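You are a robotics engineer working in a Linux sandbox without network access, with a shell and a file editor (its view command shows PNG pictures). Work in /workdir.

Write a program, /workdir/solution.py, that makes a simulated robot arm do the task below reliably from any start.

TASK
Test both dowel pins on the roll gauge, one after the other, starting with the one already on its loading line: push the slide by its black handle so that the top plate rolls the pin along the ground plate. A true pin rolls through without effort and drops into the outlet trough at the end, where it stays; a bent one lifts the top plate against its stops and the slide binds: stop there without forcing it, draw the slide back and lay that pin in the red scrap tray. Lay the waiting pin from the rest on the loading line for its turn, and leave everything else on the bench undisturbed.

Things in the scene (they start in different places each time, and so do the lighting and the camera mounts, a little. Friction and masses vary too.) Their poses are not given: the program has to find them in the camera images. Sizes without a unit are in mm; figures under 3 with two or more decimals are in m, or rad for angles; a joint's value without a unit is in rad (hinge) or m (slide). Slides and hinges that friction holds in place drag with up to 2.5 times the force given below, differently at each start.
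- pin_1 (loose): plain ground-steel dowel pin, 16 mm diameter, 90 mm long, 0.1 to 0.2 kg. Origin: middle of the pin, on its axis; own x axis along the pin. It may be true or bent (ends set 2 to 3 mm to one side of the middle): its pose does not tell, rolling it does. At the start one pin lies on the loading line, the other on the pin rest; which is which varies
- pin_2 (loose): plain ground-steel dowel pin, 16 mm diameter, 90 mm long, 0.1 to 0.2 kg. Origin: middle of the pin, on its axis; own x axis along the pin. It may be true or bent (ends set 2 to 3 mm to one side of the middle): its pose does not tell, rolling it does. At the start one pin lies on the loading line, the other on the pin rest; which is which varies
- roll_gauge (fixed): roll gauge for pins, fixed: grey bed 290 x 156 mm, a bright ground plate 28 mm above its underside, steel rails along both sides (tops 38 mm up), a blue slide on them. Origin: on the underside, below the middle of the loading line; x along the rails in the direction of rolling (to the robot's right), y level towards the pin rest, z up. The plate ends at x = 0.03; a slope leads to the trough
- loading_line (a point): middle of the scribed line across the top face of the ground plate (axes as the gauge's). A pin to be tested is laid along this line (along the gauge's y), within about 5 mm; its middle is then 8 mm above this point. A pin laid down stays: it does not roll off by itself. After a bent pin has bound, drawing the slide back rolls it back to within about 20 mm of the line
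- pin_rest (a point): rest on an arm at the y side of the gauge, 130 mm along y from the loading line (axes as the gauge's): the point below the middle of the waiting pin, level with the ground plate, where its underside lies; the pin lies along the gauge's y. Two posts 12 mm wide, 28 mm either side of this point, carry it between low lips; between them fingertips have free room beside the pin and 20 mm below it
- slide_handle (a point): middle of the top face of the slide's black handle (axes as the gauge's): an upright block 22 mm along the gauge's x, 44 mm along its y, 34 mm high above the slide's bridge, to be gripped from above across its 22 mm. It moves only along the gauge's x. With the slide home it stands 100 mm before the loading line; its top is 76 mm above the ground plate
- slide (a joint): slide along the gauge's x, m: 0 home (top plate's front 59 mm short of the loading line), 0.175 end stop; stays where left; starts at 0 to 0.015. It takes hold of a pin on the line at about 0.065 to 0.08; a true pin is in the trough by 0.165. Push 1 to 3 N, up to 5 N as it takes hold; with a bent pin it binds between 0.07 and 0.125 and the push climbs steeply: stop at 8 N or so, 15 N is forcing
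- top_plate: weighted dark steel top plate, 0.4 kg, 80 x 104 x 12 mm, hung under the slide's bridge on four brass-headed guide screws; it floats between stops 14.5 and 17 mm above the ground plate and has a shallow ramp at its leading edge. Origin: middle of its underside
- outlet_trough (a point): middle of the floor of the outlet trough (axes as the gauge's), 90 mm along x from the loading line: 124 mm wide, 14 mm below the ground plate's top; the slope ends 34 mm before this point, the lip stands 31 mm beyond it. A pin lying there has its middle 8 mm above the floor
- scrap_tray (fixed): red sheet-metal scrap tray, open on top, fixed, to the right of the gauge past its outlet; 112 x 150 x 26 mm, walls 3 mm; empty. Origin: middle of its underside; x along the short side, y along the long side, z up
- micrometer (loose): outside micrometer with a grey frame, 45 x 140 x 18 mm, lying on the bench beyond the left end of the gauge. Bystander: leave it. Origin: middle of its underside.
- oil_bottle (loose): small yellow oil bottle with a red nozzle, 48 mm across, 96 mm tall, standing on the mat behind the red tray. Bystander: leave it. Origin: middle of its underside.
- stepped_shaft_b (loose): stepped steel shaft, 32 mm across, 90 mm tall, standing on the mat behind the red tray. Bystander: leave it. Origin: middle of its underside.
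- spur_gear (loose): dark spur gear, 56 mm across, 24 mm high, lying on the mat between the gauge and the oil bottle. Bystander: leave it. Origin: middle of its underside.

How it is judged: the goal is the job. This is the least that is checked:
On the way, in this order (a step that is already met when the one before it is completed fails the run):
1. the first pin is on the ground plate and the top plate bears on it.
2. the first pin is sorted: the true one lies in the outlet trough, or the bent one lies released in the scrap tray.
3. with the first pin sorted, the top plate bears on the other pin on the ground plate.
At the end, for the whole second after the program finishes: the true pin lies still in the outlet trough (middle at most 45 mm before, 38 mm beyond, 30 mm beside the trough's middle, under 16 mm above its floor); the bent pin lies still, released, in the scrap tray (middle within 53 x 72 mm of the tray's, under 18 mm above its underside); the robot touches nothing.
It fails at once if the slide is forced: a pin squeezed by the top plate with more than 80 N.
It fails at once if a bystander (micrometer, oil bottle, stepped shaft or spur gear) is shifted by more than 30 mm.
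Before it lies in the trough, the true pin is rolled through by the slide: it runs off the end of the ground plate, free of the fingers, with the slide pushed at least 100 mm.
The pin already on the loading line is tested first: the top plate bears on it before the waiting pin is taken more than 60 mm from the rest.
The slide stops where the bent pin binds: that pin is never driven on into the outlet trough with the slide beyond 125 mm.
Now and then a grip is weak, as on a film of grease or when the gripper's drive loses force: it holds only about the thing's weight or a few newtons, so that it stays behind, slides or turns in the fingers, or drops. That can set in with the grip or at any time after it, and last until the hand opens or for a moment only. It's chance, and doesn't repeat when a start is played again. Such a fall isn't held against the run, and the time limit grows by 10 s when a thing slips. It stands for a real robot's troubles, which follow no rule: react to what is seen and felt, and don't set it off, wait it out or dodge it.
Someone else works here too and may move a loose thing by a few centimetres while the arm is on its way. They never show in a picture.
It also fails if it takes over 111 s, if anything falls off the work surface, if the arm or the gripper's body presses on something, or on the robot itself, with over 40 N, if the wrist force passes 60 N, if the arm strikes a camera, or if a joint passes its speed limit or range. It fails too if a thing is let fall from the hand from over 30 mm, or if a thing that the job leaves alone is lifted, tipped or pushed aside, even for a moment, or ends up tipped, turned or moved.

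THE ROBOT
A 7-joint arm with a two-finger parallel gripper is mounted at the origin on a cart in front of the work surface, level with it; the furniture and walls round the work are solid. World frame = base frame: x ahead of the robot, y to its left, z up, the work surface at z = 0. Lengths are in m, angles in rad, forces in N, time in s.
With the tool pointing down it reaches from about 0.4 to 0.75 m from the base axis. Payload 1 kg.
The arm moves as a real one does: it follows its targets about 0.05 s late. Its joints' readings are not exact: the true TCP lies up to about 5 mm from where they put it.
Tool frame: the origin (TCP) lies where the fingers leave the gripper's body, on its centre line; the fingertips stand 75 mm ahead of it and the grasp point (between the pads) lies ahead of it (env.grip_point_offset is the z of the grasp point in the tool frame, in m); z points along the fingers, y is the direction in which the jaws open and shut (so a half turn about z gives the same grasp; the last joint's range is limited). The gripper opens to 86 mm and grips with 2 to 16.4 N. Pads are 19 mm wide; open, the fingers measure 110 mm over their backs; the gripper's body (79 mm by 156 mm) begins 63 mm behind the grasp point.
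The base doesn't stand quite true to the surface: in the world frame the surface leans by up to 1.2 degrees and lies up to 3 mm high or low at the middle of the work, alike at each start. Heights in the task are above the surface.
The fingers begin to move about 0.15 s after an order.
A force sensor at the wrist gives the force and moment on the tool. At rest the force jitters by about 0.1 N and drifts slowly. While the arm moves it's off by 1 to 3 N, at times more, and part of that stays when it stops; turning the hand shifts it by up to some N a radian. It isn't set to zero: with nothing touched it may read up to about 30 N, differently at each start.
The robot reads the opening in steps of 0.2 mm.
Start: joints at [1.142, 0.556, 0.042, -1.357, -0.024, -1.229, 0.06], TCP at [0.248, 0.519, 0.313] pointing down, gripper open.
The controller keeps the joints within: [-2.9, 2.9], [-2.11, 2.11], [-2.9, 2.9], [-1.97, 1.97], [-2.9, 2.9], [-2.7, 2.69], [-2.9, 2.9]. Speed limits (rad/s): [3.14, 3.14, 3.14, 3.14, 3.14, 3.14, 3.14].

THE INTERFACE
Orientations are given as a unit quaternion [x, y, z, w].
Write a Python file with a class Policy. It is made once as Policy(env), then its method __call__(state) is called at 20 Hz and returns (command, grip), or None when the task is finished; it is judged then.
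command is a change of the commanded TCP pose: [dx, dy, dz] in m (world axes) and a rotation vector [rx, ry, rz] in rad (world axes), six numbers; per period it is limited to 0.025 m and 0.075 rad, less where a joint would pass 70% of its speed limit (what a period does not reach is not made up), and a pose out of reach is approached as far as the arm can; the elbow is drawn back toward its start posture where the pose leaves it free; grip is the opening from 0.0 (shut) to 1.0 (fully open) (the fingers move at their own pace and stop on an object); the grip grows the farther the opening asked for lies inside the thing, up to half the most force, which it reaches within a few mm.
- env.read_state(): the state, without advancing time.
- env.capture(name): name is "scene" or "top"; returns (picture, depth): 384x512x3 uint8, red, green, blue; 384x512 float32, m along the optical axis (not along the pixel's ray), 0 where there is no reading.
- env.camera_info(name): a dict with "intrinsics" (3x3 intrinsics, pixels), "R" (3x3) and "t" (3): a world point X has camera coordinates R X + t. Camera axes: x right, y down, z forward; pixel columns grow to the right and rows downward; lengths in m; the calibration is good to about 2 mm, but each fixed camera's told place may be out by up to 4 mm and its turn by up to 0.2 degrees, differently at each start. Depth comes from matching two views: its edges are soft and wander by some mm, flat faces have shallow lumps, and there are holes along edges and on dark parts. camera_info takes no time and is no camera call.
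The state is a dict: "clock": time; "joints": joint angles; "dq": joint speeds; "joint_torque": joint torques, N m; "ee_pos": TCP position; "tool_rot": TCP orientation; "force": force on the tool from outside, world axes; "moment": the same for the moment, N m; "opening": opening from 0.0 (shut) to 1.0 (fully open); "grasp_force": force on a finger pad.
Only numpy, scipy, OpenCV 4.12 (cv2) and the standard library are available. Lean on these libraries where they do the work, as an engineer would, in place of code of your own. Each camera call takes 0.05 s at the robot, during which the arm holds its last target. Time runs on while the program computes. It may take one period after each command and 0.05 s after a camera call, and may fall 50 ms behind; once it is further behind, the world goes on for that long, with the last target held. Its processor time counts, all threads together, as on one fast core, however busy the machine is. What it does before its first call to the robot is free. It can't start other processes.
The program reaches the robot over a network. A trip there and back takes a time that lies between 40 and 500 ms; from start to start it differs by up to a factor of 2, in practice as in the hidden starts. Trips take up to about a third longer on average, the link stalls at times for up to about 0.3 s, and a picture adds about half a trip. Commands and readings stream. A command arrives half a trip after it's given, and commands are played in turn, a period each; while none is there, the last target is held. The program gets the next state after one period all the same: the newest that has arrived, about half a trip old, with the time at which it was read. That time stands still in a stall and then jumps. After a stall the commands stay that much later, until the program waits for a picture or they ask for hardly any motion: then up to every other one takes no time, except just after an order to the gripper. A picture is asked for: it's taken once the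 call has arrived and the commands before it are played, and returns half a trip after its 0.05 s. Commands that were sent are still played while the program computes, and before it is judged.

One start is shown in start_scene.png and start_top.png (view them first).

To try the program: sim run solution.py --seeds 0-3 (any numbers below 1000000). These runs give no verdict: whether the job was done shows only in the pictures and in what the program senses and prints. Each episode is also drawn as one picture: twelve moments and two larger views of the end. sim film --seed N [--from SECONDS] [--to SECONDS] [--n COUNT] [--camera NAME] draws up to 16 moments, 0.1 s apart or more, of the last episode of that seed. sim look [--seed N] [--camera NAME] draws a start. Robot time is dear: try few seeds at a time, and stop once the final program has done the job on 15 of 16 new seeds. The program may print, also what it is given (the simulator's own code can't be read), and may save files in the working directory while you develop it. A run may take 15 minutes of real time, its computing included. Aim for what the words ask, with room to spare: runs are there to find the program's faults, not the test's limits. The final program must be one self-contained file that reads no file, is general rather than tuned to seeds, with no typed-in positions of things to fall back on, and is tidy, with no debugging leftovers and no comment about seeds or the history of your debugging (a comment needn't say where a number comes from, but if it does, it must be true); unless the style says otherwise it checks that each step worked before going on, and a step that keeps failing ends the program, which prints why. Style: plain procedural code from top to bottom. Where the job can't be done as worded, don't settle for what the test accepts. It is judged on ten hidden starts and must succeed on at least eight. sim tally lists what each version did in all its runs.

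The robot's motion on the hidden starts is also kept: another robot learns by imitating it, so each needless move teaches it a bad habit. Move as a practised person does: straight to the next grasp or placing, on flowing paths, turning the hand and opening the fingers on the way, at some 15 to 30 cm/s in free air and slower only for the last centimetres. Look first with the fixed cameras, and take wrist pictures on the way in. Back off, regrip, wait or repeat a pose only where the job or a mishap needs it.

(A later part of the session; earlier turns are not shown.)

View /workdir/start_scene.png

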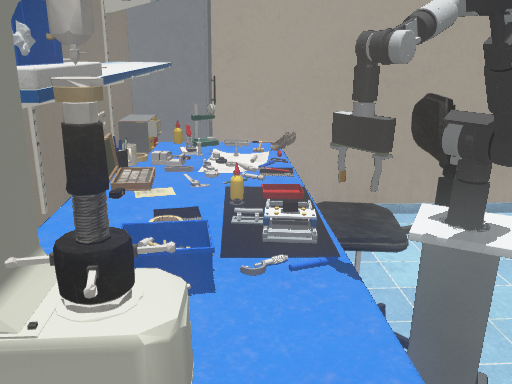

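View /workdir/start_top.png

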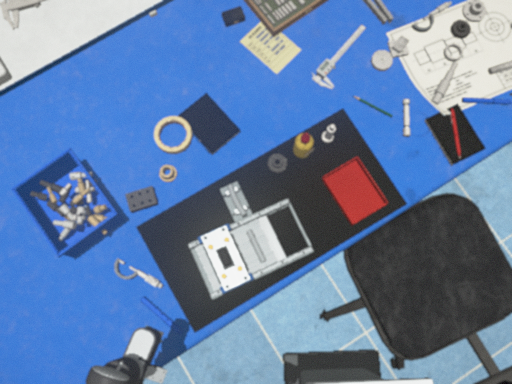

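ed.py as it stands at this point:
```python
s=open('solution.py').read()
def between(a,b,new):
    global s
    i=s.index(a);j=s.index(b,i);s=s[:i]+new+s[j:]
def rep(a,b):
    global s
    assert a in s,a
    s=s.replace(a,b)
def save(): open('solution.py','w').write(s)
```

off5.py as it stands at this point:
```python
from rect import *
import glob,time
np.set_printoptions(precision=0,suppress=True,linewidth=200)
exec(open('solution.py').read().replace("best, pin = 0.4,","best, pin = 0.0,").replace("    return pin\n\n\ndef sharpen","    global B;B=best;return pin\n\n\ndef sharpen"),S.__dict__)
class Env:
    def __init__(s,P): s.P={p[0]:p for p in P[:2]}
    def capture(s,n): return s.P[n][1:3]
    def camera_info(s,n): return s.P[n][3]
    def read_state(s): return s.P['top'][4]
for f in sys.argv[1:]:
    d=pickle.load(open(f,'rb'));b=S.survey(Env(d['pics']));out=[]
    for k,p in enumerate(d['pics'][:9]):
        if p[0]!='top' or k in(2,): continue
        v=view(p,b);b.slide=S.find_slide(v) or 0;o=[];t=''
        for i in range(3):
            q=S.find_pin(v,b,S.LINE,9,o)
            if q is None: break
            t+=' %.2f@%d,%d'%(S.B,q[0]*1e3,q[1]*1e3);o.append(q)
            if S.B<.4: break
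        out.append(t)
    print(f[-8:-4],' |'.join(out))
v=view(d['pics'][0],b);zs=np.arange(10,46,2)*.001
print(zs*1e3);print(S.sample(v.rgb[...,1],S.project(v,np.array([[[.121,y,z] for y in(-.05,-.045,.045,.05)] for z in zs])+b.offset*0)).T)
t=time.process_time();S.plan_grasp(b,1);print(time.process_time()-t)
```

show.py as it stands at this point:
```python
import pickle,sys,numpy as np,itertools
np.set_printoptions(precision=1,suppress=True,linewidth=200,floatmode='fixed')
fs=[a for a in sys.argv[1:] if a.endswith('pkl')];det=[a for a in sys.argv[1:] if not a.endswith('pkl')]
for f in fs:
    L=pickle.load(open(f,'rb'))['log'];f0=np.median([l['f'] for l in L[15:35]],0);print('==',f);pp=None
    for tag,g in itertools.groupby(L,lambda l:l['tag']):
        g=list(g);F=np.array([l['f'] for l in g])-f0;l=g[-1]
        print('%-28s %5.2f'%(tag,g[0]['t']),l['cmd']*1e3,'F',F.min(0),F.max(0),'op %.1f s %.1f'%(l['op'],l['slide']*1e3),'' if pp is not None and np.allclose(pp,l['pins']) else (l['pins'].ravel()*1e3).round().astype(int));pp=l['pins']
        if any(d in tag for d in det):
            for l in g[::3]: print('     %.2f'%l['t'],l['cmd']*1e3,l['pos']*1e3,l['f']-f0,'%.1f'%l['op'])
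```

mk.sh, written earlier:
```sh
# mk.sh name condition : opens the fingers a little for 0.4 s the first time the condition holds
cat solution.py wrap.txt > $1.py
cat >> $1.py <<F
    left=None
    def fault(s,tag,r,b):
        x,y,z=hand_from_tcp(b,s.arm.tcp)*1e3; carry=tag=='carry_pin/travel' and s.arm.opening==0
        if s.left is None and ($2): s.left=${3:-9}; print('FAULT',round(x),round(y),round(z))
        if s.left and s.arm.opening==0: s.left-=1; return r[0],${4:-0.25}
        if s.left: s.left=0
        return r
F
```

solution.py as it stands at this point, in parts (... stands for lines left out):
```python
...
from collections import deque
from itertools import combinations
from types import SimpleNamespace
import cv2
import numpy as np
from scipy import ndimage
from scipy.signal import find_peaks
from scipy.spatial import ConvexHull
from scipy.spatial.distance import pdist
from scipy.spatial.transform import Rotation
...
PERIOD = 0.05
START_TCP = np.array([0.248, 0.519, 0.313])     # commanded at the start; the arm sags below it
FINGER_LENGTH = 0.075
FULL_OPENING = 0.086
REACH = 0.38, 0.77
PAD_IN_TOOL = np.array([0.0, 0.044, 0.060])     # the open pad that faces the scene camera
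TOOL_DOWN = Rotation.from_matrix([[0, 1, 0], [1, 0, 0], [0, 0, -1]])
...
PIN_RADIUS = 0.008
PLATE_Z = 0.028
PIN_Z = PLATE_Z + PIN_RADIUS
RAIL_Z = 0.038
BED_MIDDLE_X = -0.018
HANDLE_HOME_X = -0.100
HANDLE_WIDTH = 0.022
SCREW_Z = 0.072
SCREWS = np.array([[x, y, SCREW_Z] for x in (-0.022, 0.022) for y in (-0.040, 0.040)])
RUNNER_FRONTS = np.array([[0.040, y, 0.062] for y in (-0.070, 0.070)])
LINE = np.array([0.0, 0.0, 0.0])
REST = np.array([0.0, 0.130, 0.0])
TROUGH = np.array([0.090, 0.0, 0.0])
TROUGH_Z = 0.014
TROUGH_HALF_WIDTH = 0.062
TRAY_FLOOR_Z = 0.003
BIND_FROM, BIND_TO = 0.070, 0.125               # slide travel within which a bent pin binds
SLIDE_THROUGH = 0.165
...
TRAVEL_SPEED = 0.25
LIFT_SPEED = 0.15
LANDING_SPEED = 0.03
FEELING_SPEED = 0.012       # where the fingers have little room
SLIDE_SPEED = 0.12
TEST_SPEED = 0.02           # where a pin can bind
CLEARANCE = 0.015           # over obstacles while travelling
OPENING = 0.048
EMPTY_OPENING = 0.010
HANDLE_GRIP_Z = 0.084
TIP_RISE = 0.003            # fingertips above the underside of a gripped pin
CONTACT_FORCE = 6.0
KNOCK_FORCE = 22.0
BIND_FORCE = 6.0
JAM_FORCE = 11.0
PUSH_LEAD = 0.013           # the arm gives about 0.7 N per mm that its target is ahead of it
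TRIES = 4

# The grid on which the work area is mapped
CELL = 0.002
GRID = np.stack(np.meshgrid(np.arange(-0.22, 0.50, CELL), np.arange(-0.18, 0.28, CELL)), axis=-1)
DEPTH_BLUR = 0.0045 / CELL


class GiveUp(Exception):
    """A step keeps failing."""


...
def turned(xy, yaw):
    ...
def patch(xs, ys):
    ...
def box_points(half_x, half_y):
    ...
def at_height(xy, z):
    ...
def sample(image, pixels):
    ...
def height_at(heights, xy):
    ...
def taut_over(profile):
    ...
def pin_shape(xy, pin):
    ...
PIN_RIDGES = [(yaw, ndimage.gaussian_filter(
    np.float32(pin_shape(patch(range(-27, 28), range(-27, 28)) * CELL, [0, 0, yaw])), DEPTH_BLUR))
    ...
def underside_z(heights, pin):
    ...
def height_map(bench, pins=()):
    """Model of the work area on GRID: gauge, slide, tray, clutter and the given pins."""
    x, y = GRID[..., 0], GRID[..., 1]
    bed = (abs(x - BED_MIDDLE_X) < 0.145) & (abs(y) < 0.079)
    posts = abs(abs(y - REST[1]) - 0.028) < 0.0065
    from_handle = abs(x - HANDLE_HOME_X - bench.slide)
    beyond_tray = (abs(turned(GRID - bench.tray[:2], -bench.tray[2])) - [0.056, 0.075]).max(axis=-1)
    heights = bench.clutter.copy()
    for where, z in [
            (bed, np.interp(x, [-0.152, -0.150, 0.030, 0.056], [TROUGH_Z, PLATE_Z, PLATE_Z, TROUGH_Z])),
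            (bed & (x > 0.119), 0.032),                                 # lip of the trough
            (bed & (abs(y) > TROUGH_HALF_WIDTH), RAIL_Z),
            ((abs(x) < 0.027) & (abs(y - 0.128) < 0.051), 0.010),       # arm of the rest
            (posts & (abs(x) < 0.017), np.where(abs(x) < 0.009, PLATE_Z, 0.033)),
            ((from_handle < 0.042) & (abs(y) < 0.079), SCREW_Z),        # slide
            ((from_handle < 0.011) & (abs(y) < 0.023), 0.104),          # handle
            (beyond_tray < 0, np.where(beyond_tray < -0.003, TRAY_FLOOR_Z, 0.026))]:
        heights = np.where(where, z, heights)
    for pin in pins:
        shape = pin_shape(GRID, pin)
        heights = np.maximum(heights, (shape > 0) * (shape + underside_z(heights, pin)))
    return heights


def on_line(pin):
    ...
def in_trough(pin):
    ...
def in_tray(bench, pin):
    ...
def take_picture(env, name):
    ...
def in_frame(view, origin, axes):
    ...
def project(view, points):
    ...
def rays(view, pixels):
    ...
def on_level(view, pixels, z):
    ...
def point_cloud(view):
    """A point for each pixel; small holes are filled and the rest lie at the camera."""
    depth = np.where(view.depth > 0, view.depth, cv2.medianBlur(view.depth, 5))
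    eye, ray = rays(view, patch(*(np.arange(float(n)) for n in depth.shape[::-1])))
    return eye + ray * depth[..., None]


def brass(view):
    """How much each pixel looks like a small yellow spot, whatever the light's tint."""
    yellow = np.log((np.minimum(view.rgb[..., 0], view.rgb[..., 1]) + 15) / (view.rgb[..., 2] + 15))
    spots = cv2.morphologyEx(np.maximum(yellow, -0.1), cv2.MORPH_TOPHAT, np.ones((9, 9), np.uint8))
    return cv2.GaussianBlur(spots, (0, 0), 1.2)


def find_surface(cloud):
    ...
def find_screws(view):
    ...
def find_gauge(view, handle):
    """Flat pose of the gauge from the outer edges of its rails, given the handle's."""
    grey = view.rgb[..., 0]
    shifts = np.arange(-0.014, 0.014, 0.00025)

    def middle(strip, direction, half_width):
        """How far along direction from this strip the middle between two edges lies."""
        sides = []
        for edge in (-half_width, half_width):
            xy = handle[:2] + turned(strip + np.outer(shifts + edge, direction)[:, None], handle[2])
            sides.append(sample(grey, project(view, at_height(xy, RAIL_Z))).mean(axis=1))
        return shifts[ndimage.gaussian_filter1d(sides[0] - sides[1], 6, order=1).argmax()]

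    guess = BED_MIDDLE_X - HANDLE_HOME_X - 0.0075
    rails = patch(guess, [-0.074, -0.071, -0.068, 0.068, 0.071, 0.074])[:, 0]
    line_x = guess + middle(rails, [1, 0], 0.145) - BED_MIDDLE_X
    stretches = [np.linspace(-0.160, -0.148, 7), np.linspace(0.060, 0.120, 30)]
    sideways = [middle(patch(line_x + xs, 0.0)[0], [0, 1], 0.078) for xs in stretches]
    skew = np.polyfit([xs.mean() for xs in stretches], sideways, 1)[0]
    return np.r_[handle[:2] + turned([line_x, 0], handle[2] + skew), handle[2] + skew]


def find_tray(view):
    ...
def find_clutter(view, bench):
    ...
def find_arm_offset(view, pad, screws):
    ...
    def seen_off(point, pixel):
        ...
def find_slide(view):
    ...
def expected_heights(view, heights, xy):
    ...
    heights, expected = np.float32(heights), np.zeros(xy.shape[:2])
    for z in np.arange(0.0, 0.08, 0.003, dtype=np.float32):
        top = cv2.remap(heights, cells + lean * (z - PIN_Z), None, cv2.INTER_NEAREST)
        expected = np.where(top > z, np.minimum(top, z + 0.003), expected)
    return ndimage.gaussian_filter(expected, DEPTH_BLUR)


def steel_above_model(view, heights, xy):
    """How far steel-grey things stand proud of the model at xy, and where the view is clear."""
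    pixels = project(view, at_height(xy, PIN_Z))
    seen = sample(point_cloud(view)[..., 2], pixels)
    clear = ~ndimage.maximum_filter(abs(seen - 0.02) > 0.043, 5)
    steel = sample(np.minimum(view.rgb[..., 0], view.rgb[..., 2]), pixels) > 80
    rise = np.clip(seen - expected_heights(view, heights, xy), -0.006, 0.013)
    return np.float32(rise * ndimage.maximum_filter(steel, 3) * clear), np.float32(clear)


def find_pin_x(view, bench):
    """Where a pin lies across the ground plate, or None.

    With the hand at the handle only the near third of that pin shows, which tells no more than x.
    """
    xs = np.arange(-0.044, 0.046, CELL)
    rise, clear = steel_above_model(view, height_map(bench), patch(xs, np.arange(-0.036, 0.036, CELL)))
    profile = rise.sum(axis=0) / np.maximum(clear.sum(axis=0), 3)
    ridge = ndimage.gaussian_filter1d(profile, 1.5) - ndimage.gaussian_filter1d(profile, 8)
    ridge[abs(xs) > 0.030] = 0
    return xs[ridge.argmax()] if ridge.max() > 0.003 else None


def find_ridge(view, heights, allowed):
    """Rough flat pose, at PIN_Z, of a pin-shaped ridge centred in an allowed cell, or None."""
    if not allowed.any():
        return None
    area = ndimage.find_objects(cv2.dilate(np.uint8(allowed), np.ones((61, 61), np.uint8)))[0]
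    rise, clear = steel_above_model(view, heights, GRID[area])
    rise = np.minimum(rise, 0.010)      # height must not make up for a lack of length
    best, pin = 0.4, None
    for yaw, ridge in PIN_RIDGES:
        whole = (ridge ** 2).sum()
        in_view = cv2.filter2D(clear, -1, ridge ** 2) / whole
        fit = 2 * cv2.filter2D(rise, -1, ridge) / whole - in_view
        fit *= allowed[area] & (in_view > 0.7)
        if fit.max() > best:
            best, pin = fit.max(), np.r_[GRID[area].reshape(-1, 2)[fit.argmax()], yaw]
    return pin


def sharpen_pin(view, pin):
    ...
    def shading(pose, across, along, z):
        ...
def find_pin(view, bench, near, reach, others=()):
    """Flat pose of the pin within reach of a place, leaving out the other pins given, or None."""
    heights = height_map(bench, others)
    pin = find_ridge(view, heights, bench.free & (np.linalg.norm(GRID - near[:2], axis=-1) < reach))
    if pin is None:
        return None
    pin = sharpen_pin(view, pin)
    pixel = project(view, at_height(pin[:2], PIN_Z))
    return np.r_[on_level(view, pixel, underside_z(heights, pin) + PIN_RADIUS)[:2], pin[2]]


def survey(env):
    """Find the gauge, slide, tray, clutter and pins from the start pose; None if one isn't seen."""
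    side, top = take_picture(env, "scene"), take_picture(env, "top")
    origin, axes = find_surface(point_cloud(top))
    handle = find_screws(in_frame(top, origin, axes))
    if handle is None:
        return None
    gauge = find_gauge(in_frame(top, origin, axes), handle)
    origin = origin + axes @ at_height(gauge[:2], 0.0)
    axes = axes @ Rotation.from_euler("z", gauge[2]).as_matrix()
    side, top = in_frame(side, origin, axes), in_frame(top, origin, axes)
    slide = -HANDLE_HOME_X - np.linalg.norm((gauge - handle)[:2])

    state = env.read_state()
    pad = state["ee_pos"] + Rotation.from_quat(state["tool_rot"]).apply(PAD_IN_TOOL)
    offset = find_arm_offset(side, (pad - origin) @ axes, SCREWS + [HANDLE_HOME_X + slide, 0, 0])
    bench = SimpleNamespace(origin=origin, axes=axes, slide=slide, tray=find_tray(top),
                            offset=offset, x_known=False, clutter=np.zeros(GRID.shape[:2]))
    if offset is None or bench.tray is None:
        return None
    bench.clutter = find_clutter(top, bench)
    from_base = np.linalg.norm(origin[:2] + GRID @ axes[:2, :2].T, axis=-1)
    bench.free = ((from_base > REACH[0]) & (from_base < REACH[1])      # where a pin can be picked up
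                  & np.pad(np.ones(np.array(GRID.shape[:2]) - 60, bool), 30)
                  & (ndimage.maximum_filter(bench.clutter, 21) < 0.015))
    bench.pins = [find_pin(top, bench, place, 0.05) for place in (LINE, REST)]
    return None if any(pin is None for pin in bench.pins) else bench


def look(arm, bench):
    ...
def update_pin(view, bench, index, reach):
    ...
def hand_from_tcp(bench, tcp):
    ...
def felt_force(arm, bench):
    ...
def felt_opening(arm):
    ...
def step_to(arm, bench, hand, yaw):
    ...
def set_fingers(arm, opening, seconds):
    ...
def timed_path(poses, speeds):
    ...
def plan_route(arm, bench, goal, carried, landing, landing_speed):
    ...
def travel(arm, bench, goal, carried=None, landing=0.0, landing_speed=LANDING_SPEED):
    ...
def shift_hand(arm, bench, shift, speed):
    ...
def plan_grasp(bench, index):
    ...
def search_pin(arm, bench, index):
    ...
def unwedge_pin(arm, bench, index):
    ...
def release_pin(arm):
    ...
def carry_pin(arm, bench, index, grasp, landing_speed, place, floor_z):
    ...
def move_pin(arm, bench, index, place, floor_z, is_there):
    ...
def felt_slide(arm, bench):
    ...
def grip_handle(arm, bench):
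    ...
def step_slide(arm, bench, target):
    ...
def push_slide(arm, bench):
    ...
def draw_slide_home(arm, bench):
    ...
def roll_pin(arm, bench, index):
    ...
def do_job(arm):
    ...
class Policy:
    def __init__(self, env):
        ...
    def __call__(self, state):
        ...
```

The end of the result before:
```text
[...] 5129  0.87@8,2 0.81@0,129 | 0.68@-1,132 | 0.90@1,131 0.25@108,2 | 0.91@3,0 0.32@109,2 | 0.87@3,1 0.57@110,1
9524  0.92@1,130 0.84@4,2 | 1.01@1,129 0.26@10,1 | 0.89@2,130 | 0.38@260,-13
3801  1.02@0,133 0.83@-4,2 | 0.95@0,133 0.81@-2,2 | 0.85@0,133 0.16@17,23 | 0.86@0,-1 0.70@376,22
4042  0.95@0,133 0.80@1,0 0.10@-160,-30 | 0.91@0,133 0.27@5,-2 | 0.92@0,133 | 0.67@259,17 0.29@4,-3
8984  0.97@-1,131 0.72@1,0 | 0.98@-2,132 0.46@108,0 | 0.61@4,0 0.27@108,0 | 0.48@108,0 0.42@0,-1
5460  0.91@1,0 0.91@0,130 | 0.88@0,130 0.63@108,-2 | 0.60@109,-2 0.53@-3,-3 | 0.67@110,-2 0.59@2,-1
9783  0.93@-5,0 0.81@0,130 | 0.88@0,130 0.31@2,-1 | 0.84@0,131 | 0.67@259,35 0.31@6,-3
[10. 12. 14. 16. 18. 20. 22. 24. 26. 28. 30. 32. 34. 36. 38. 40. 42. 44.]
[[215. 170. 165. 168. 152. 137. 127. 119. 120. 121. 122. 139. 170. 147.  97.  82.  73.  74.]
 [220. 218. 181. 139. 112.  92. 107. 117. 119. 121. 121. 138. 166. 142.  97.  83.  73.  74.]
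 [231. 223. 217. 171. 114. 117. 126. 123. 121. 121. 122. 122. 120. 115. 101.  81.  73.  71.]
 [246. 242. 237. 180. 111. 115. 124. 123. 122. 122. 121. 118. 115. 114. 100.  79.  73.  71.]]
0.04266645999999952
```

```bash
cd /workdir; python3 - <<'E'
from ed import *
rep("(x > 0.119), 0.032","(x > 0.121), 0.034")
rep("DEPTH_BLUR = 0.0045","DEPTH_BLUR = 0.005")
between("def steel_above_model(","def find_pin_x(",'''def steel_above_model(view, bench, heights, xy):
    """How far steel-grey things stand proud of the model at xy, and where the view is clear."""
    pixels = project(view, at_height(xy, PIN_Z))
    seen = sample(point_cloud(view)[..., 2], pixels)
    clear = ~ndimage.maximum_filter(abs(seen - 0.02) > 0.043, 5)
    grey = sample(greyness(view), pixels)
    rise = np.clip(seen - expected_heights(view, heights, xy), -0.006, 0.013)
    rise *= ndimage.maximum_filter(grey, 3) > 80
    # On the dark floors (mat, tray, trough) a bright thing that is new shows better than in depth.
    floor = height_at(heights, xy)
    dark_floor = (floor < TRAY_FLOOR_Z + 0.001) | np.isclose(floor, TROUGH_Z)
    rise[dark_floor & (grey > 1.5 * sample(bench.first_greyness, pixels) + 10)] = 0.010
    return np.float32(rise * clear), np.float32(clear)


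''')
rep("def brass(view):",'''def greyness(view):
    """High on steel; low on the black mat, the blue bench and the red tray."""
    return np.minimum(view.rgb[..., 0], view.rgb[..., 2])


def brass(view):''')
rep("    grey = view.rgb[..., 0]\n","    grey = greyness(view)\n")
rep("    rise, clear = steel_above_model(view, height_map(bench), patch(xs, np.arange(-0.036, 0.036, CELL)))","    plate = patch(xs, np.arange(-0.036, 0.036, CELL))\n    rise, clear = steel_above_model(view, bench, height_map(bench), plate)")
rep("steel_above_model(view, heights, GRID","steel_above_model(view, bench, heights, GRID")
rep("def find_ridge(view, heights, allowed):","def find_ridge(view, bench, heights, near, reach):")
rep("ridge centred in an allowed cell, or None.\"\"\"\n","ridge within reach of a place, or None.\"\"\"\n    allowed = bench.free & (np.linalg.norm(GRID - near[:2], axis=-1) < reach)\n")
rep("find_ridge(view, heights, bench.free & (np.linalg.norm(GRID - near[:2], axis=-1) < reach))","find_ridge(view, bench, heights, near, reach)")
rep("x_known=False, clutter=np.zeros(GRID.shape[:2]))","x_known=False, clutter=np.zeros(GRID.shape[:2]),\n                            first_greyness=greyness(top))")
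rep("best, pin = 0.4,","best, pin = 0.3,")
save()
E
sed -i 's/best, pin = 0.4,/best, pin = 0.3,/; s/S.B<.4/S.B<.3/' off5.py; python3 off5.py data/r_*.pkl old/r_1*.pkl | head -13
mv data/r_* old
cat solution.py wrap.txt > dev.py; sim run dev.py --seeds 9
bash mk.sh f3 "carry and 10<x<60 and y<50" ; sim run f3.py --seeds 4-5
python3 show.py data/r_*.pkl | grep -v "set_fing\|slide\|handle" | cut -c1-170
```

```text
0076  1.10@0,132 0.71@-2,3 | 0.94@107,0 0.90@0,132 | 0.97@107,0 0.88@1,100 | 0.96@107,0 0.11@1,-20 | 0.95@107,1
3078  1.13@0,133 0.91@-4,2 | 1.15@0,133 0.89@-4,3 0.02@15,26 | 0.85@0,135 | 1.05@-2,132 0.92@107,9 0.01@15,26 | 0.88@107,4 0.54@2,157 | 0.97@101,-1 0.74@0,135 | 1.07@0,133 0.78@109,-1
5129  0.96@8,2 0.90@-2,129 | 0.75@-1,132 | 1.00@0,131 0.90@110,2 | 0.99@3,0 0.97@110,1 | 1.01@110,2 0.95@3,1
7602  1.06@0,132 0.75@6,-2 | 1.02@0,132 0.84@2,-1 | 0.95@0,132 | 0.93@2,0 0.91@375,32 0.21@369,31
7502  0.96@-1,134 0.59@-2,-3 | 0.93@-1,134 0.90@112,-1 | 0.83@110,-2 0.58@0,-2 | 0.89@112,-2 0.53@-1,0
1543  1.04@0,133 1.00@0,0 | 1.02@0,132 0.63@2,-1 | 0.97@0,132 0.58@5,13 | 1.07@0,133 0.39@5,14 | 1.07@0,133 0.73@4,0 0.04@-7,-19 | 1.02@0,133 0.64@3,1 | 1.12@1,133 0.03@12,104
0592  1.01@1,130 0.92@4,1 | 1.13@2,129 0.13@8,-15 | 1.08@1,129 0.91@2,3 | 1.08@1,130 0.21@9,-16 | 0.94@1,130 0.28@9,0 | 1.05@1,130 0.22@7,-17 | 1.15@1,129 0.30@4,-1
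9524  1.01@1,130 0.92@4,1 | 1.12@1,129 0.30@10,1 | 0.98@2,130 | 0.86@260,-13 0.01@5,-5
3801  1.13@0,133 0.91@-4,2 | 1.06@0,133 0.89@-2,2 0.03@1,128 | 0.95@0,133 0.22@17,23 | 0.97@376,21 0.94@0,-1
4042  1.06@0,133 0.86@1,0 0.13@-160,-30 | 1.01@0,133 0.30@5,-2 | 1.02@0,133 | 0.98@260,16 0.33@4,-3
8984  1.07@-1,131 0.78@1,0 | 1.08@-2,132 0.87@108,0 | 0.87@110,0 0.67@3,-1 | 0.88@108,0 0.46@-2,-1
5460  1.01@0,130 1.00@1,0 | 0.97@0,130 0.89@109,-2 | 0.87@109,-2 0.58@-3,-3 | 0.95@110,-2 0.65@2,-1
9783  1.02@-5,0 0.91@0,130 0.01@-40,24 | 0.98@0,130 0.36@0,-16 | 0.93@0,131 0.02@7,2 | 0.99@259,35 0.35@6,-3
seed 9: ran (26.07 s, 0.46 s of it while the program computed)
  peaks (forces smoothed over 0.04 s; joint_speed as a share of its limit): {'wrist_N': 13.18, 'joint_speed': 0.35}
  printed:
    pin 1 is bent: the slide bound
    pin 2 is true: it rolled through
    data/r_18111484.pkl [ 1.9 -4.1  3.6]
seed 9 drawn, picture: /workdir/pics/film_25_9.png
1 run
seed 4: ran (76.98 s, 2.46 s of it while the program computed)
  peaks (forces smoothed over 0.04 s; joint_speed as a share of its limit): {'wrist_N': 14.71, 'joint_speed': 0.42}
  printed:
    pin 1 is true: it rolled through
    pin 2 is bent: the slide bound
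    FAULT 14 2 54
    pin 2 was missed, slipped or met something: looking for it
    pin 2 is wedged in the trough: freeing it
    pin 2 is wedged in the trough: freeing it
    pin 2 is wedged in the trough: freeing it
    pin 2 is wedged in the trough: freeing it
    pin 2 is wedged in the trough: freeing it
    stopped: pin 2 could not be picked up and laid down
    data/r_18260671.pkl [4.8 5.8 4.9]
seed 5: ran (66.86 s, 2.2 s of it while the program computed)
  peaks (forces smoothed over 0.04 s; joint_speed as a share of its limit): {'wrist_N': 14.16, 'joint_speed': 0.34}
  printed:
    pin 1 is bent: the slide bound
    FAULT 18 4 55
    pin 1 was missed, slipped or met something: looking for it
    pin 1 is wedged in the trough: freeing it
    pin 1 is wedged in the trough: freeing it
    pin 1 is wedged in the trough: freeing it
    pin 1 was missed, slipped or met something: looking for it
    pin 2 is true: it rolled through
    data/r_18230183.pkl [3.2 1.  7.2]
seed 4 drawn, picture: /workdir/pics/film_27_4.png
seed 5 drawn, picture: /workdir/pics/film_27_5.png
2 run
== data/r_18111484.pkl
carry_pin/travel              7.05 [-2.0 -0.9 31.0] F [-2.2 -6.9 -1.2] [0.9 0.7 2.2] op 46.0 s 5.3 [ -2  -1 -17  -1 134 -35]
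carry_pin/travel              9.54 [273.0  -2.0   6.5] F [-2.4 -3.0 -3.5] [2.0 1.4 1.5] op 15.9 s 5.3 
carry_pin/travel             11.84 [ -0.5 133.5  31.0] F [-2.8 -1.8 -2.3] [2.4 1.0 1.4] op 46.0 s 5.3 [273  -2   0  -1 134 -35]
carry_pin/travel             14.99 [ 0.0 -0.0 31.5] F [-1.4 -2.3 -4.1] [1.4 1.6 0.8] op 15.7 s 5.3 
do_job/shift_hand            23.88 [ 71.2  -0.4 134.2] F [-0.2 -3.2 -2.2] [ 0.7  0.5 -0.0] op 47.9 s 166.2 
do_job                       24.57 [ 71.2  -0.4 134.2] F [-0.1  0.5 -0.3] [-0.1  0.5 -0.3] op 47.9 s 166.2 
== data/r_18230183.pkl
carry_pin/travel              7.03 [-4.0  2.5 31.0] F [-3.4 -4.1 -2.2] [4.2 2.0 0.9] op 46.0 s -0.5 [ -4   2  17  -1 134 -17]
carry_pin/travel              9.60 [278.8  15.9  49.8] F [-1.6 -0.6 -2.6] [0.5 1.3 0.7] op 0.8 s -0.5 
search_pin/travel            11.12 [300.0  -0.0 125.0] F [-0.9 -0.3 -2.1] [1.5 1.6 0.3] op 26.2 s -0.5 
unwedge_pin/travel           11.77 [100.1 -48.7  18.0] F [-1.6 -2.1 -1.3] [1.3 0.6 0.4] op 0.4 s -0.5 [108  10 -17  -1 134 -17]
move_pin/unwedge_pin         16.27 [100.1 -29.5  18.0] F [-0.1 -2.9 -0.7] [ 0.5 -1.3  0.4] op 0.4 s -0.5 
unwedge_pin/shift_hand       17.88 [ 68.1 -37.5  20.0] F [-0.4 -6.4 -1.1] [ 1.0 -0.7  2.7] op 0.4 s -0.5 
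search_pin/travel            19.58 [300.0  -0.0 125.0] F [-1.3 -2.9 -1.4] [0.8 2.4 1.2] op 0.4 s -0.5 
unwedge_pin/travel           21.43 [100.0 -44.1  18.0] F [-1.8 -2.9 -1.4] [1.5 1.1 0.4] op 0.4 s -0.5 [109  19 -35  -1 134 -17]
move_pin/unwedge_pin         25.92 [100.0 -29.7  18.0] F [-0.2 -2.1 -0.6] [ 0.4 -1.4  0.0] op 0.4 s -0.5 
unwedge_pin/shift_hand       27.12 [ 68.0 -37.7  20.0] F [-0.8 -5.6 -1.1] [ 0.9 -0.1  2.1] op 0.4 s -0.5 
search_pin/travel            28.80 [300.0  -0.0 125.0] F [-1.6 -3.0 -1.3] [0.5 0.4 0.7] op 0.4 s -0.5 
unwedge_pin/travel           30.66 [ 99.6 -44.1  18.0] F [-1.5 -2.4 -1.3] [0.8 2.1 0.6] op 0.4 s -0.5 [109  19 -52  -1 134 -17]
move_pin/unwedge_pin         35.17 [ 99.6 -29.7  18.0] F [-0.2 -2.3 -0.6] [ 0.5 -1.3 -0.0] op 0.4 s -0.5 
unwedge_pin/shift_hand       36.37 [ 67.6 -37.7  20.0] F [-0.7 -7.3 -0.6] [ 1.5 -1.3  2.7] op 0.4 s -0.5 
search_pin/travel            38.06 [300.0  -0.0 125.0] F [-1.2 -2.9 -1.3] [0.8 0.4 0.6] op 0.4 s -0.5 
carry_pin/travel             39.92 [ 89.6 -10.2  22.3] F [-1.1 -1.6 -1.0] [2.0 1.0 8.2] op 46.0 s -0.5 [ 105   20 -140   -1  134  -17]
carry_pin/travel             43.73 [245.8 -10.9  52.6] F [-2.3 -0.5 -2.1] [1.2 1.3 0.1] op 0.4 s -0.5 
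search_pin/travel            44.85 [300.0  -0.0 125.0] F [-1.2 -0.5 -1.5] [1.6 1.9 0.6] op 36.9 s -0.5 
carry_pin/travel             45.52 [ 91.0 -12.9  28.4] F [-1.7 -1.3 -1.4] [2.2 1.6 1.4] op 46.0 s -0.5 [ 99 -16 934  -1 134 -17]
carry_pin/travel             49.24 [375.3  28.5   6.5] F [-3.0 -2.5 -2.5] [2.1 0.9 0.2] op 15.7 s -0.5 
carry_pin/travel             51.65 [ -0.8 132.9  31.0] F [-3.4 -2.3 -2.0] [ 3.2  1.5 11.0] op 46.0 s -0.5 [375  21  21  -1 133 -52]
carry_pin/travel             55.28 [ 0.0  0.0 31.5] F [-1.0 -1.1 -3.3] [0.8 2.4 1.5] op 15.7 s -0.5 
do_job/shift_hand            64.67 [ 71.2  -0.4 135.2] F [-1.0 -2.7 -1.2] [0.5 1.4 7.4] op 47.9 s 165.7 
do_job                       65.27 [ 71.2  -0.4 135.2] F [ 0.9  0.6 -0.3] [ 0.9  0.6 -0.3] op 47.9 s 165.7 
== data/r_18260671.pkl
carry_pin/travel             10.59 [ -2.5 133.0  31.0] F [-1.8 -4.1 -9.4] [0.8 3.4 1.9] op 46.0 s 0.3 [109   0   0  -3 133 -17]
carry_pin/travel             13.56 [ 0.0  0.0 31.5] F [-1.2 -1.1 -2.8] [0.8 2.3 0.7] op 15.9 s 0.3 
carry_pin/travel             22.12 [ 2.0  0.0 31.0] F [-2.1 -1.2 -3.6] [0.8 4.6 1.6] op 46.0 s 0.3 [109   0   0   2   0   0]
carry_pin/travel             24.77 [272.8  45.4  36.9] F [-2.4 -1.3 -3.1] [0.4 1.3 1.0] op 1.6 s 0.3 
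search_pin/travel            26.30 [300.0  -0.0 125.0] F [-1.7 -1.1 -2.2] [1.4 0.9 0.9] op 27.7 s 0.3 
unwedge_pin/travel           27.02 [ 84.1 -49.5  18.0] F [-1.0 -1.6 -1.1] [2.8 3.2 1.5] op 0.4 s 0.3 [109   0   0  92   8 -17]
move_pin/unwedge_pin         31.66 [ 84.1 -29.7  18.0] F [ 1.2 -0.9 -0.8] [2.3 0.7 0.5] op 0.4 s 0.3 
unwedge_pin/shift_hand       33.26 [ 52.1 -37.7  20.0] F [ 0.1 -2.6 -0.8] [3.2 1.2 1.2] op 0.6 s 0.3 
search_pin/travel            35.00 [-180.0    0.0  125.0] F [-0.2 -0.8 -1.3] [3.4 1.6 0.8] op 0.4 s 0.3 
unwedge_pin/travel           36.89 [ 84.2 -44.2  18.0] F [-2.1 -1.2 -1.5] [2.8 1.7 0.5] op 0.4 s 0.3 [109   0   0  92  19 -17]
move_pin/unwedge_pin         41.62 [ 84.2 -29.8  18.0] F [ 1.9  0.4 -0.6] [2.4 1.2 0.2] op 0.4 s 0.3 
unwedge_pin/shift_hand       42.80 [ 52.2 -37.8  20.0] F [ 0.7 -2.5 -1.1] [2.6 1.5 0.6] op 0.6 s 0.3 
search_pin/travel            44.48 [-180.0    0.0  125.0] F [-0.0 -1.3 -1.6] [3.0 1.3 1.7] op 0.4 s 0.3 
unwedge_pin/travel           46.39 [ 84.2 -44.2  18.0] F [-3.4 -1.0 -2.3] [5.1 2.3 1.8] op 0.4 s 0.3 
move_pin/unwedge_pin         50.98 [ 84.2 -29.8  18.0] F [ 1.7  0.5 -0.7] [ 2.5  1.4 -0.0] op 0.4 s 0.3 
unwedge_pin/shift_hand       52.18 [ 52.2 -37.8  20.0] F [ 0.8 -1.6 -0.6] [2.5 1.2 0.7] op 0.6 s 0.3 
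search_pin/travel            53.90 [-180.0    0.0  125.0] F [-0.2 -1.1 -1.8] [2.9 1.5 0.7] op 0.4 s 0.3 
unwedge_pin/travel           55.77 [ 85.7 -44.2  18.0] F [-1.4 -1.0 -1.1] [3.2 1.3 0.8] op 0.4 s 0.3 [109   0   0  94  19 -17]
move_pin/unwedge_pin         60.43 [ 85.7 -29.8  18.0] F [ 1.7  0.3 -0.7] [2.5 1.0 0.1] op 0.4 s 0.3 
unwedge_pin/shift_hand       61.64 [ 53.7 -37.8  20.0] F [-0.1 -4.1 -1.3] [2.5 1.5 2.8] op 0.4 s 0.3 
search_pin/travel            63.33 [-180.0    0.0  125.0] F [-0.5 -0.9 -1.2] [3.4 1.5 0.5] op 0.4 s 0.3 
unwedge_pin/travel           65.20 [ 86.2 -44.2  18.0] F [-2.0 -1.3 -1.6] [4.9 1.6 0.6] op 0.4 s 0.3 [109   0   0  94  19 -17]
move_pin/unwedge_pin         69.81 [ 86.2 -29.8  18.0] F [ 1.9  0.2 -0.3] [2.5 1.1 0.2] op 0.4 s 0.3 
unwedge_pin/shift_hand       71.03 [ 54.2 -37.8  20.0] F [ 0.4 -5.1 -1.3] [2.6 2.3 2.3] op 0.4 s 0.3 
search_pin/travel            72.62 [-180.0    0.0  125.0] F [ 0.1 -0.6 -1.2] [3.3 1.3 1.1] op 0.4 s 0.3 
do_job                       74.63 [-180.0    0.0  125.0] F [ 0.1 -0.5 -0.3] [ 0.1 -0.5 -0.3] op 0.4 s 0.3 [109   0   0  92  19 -17]
```

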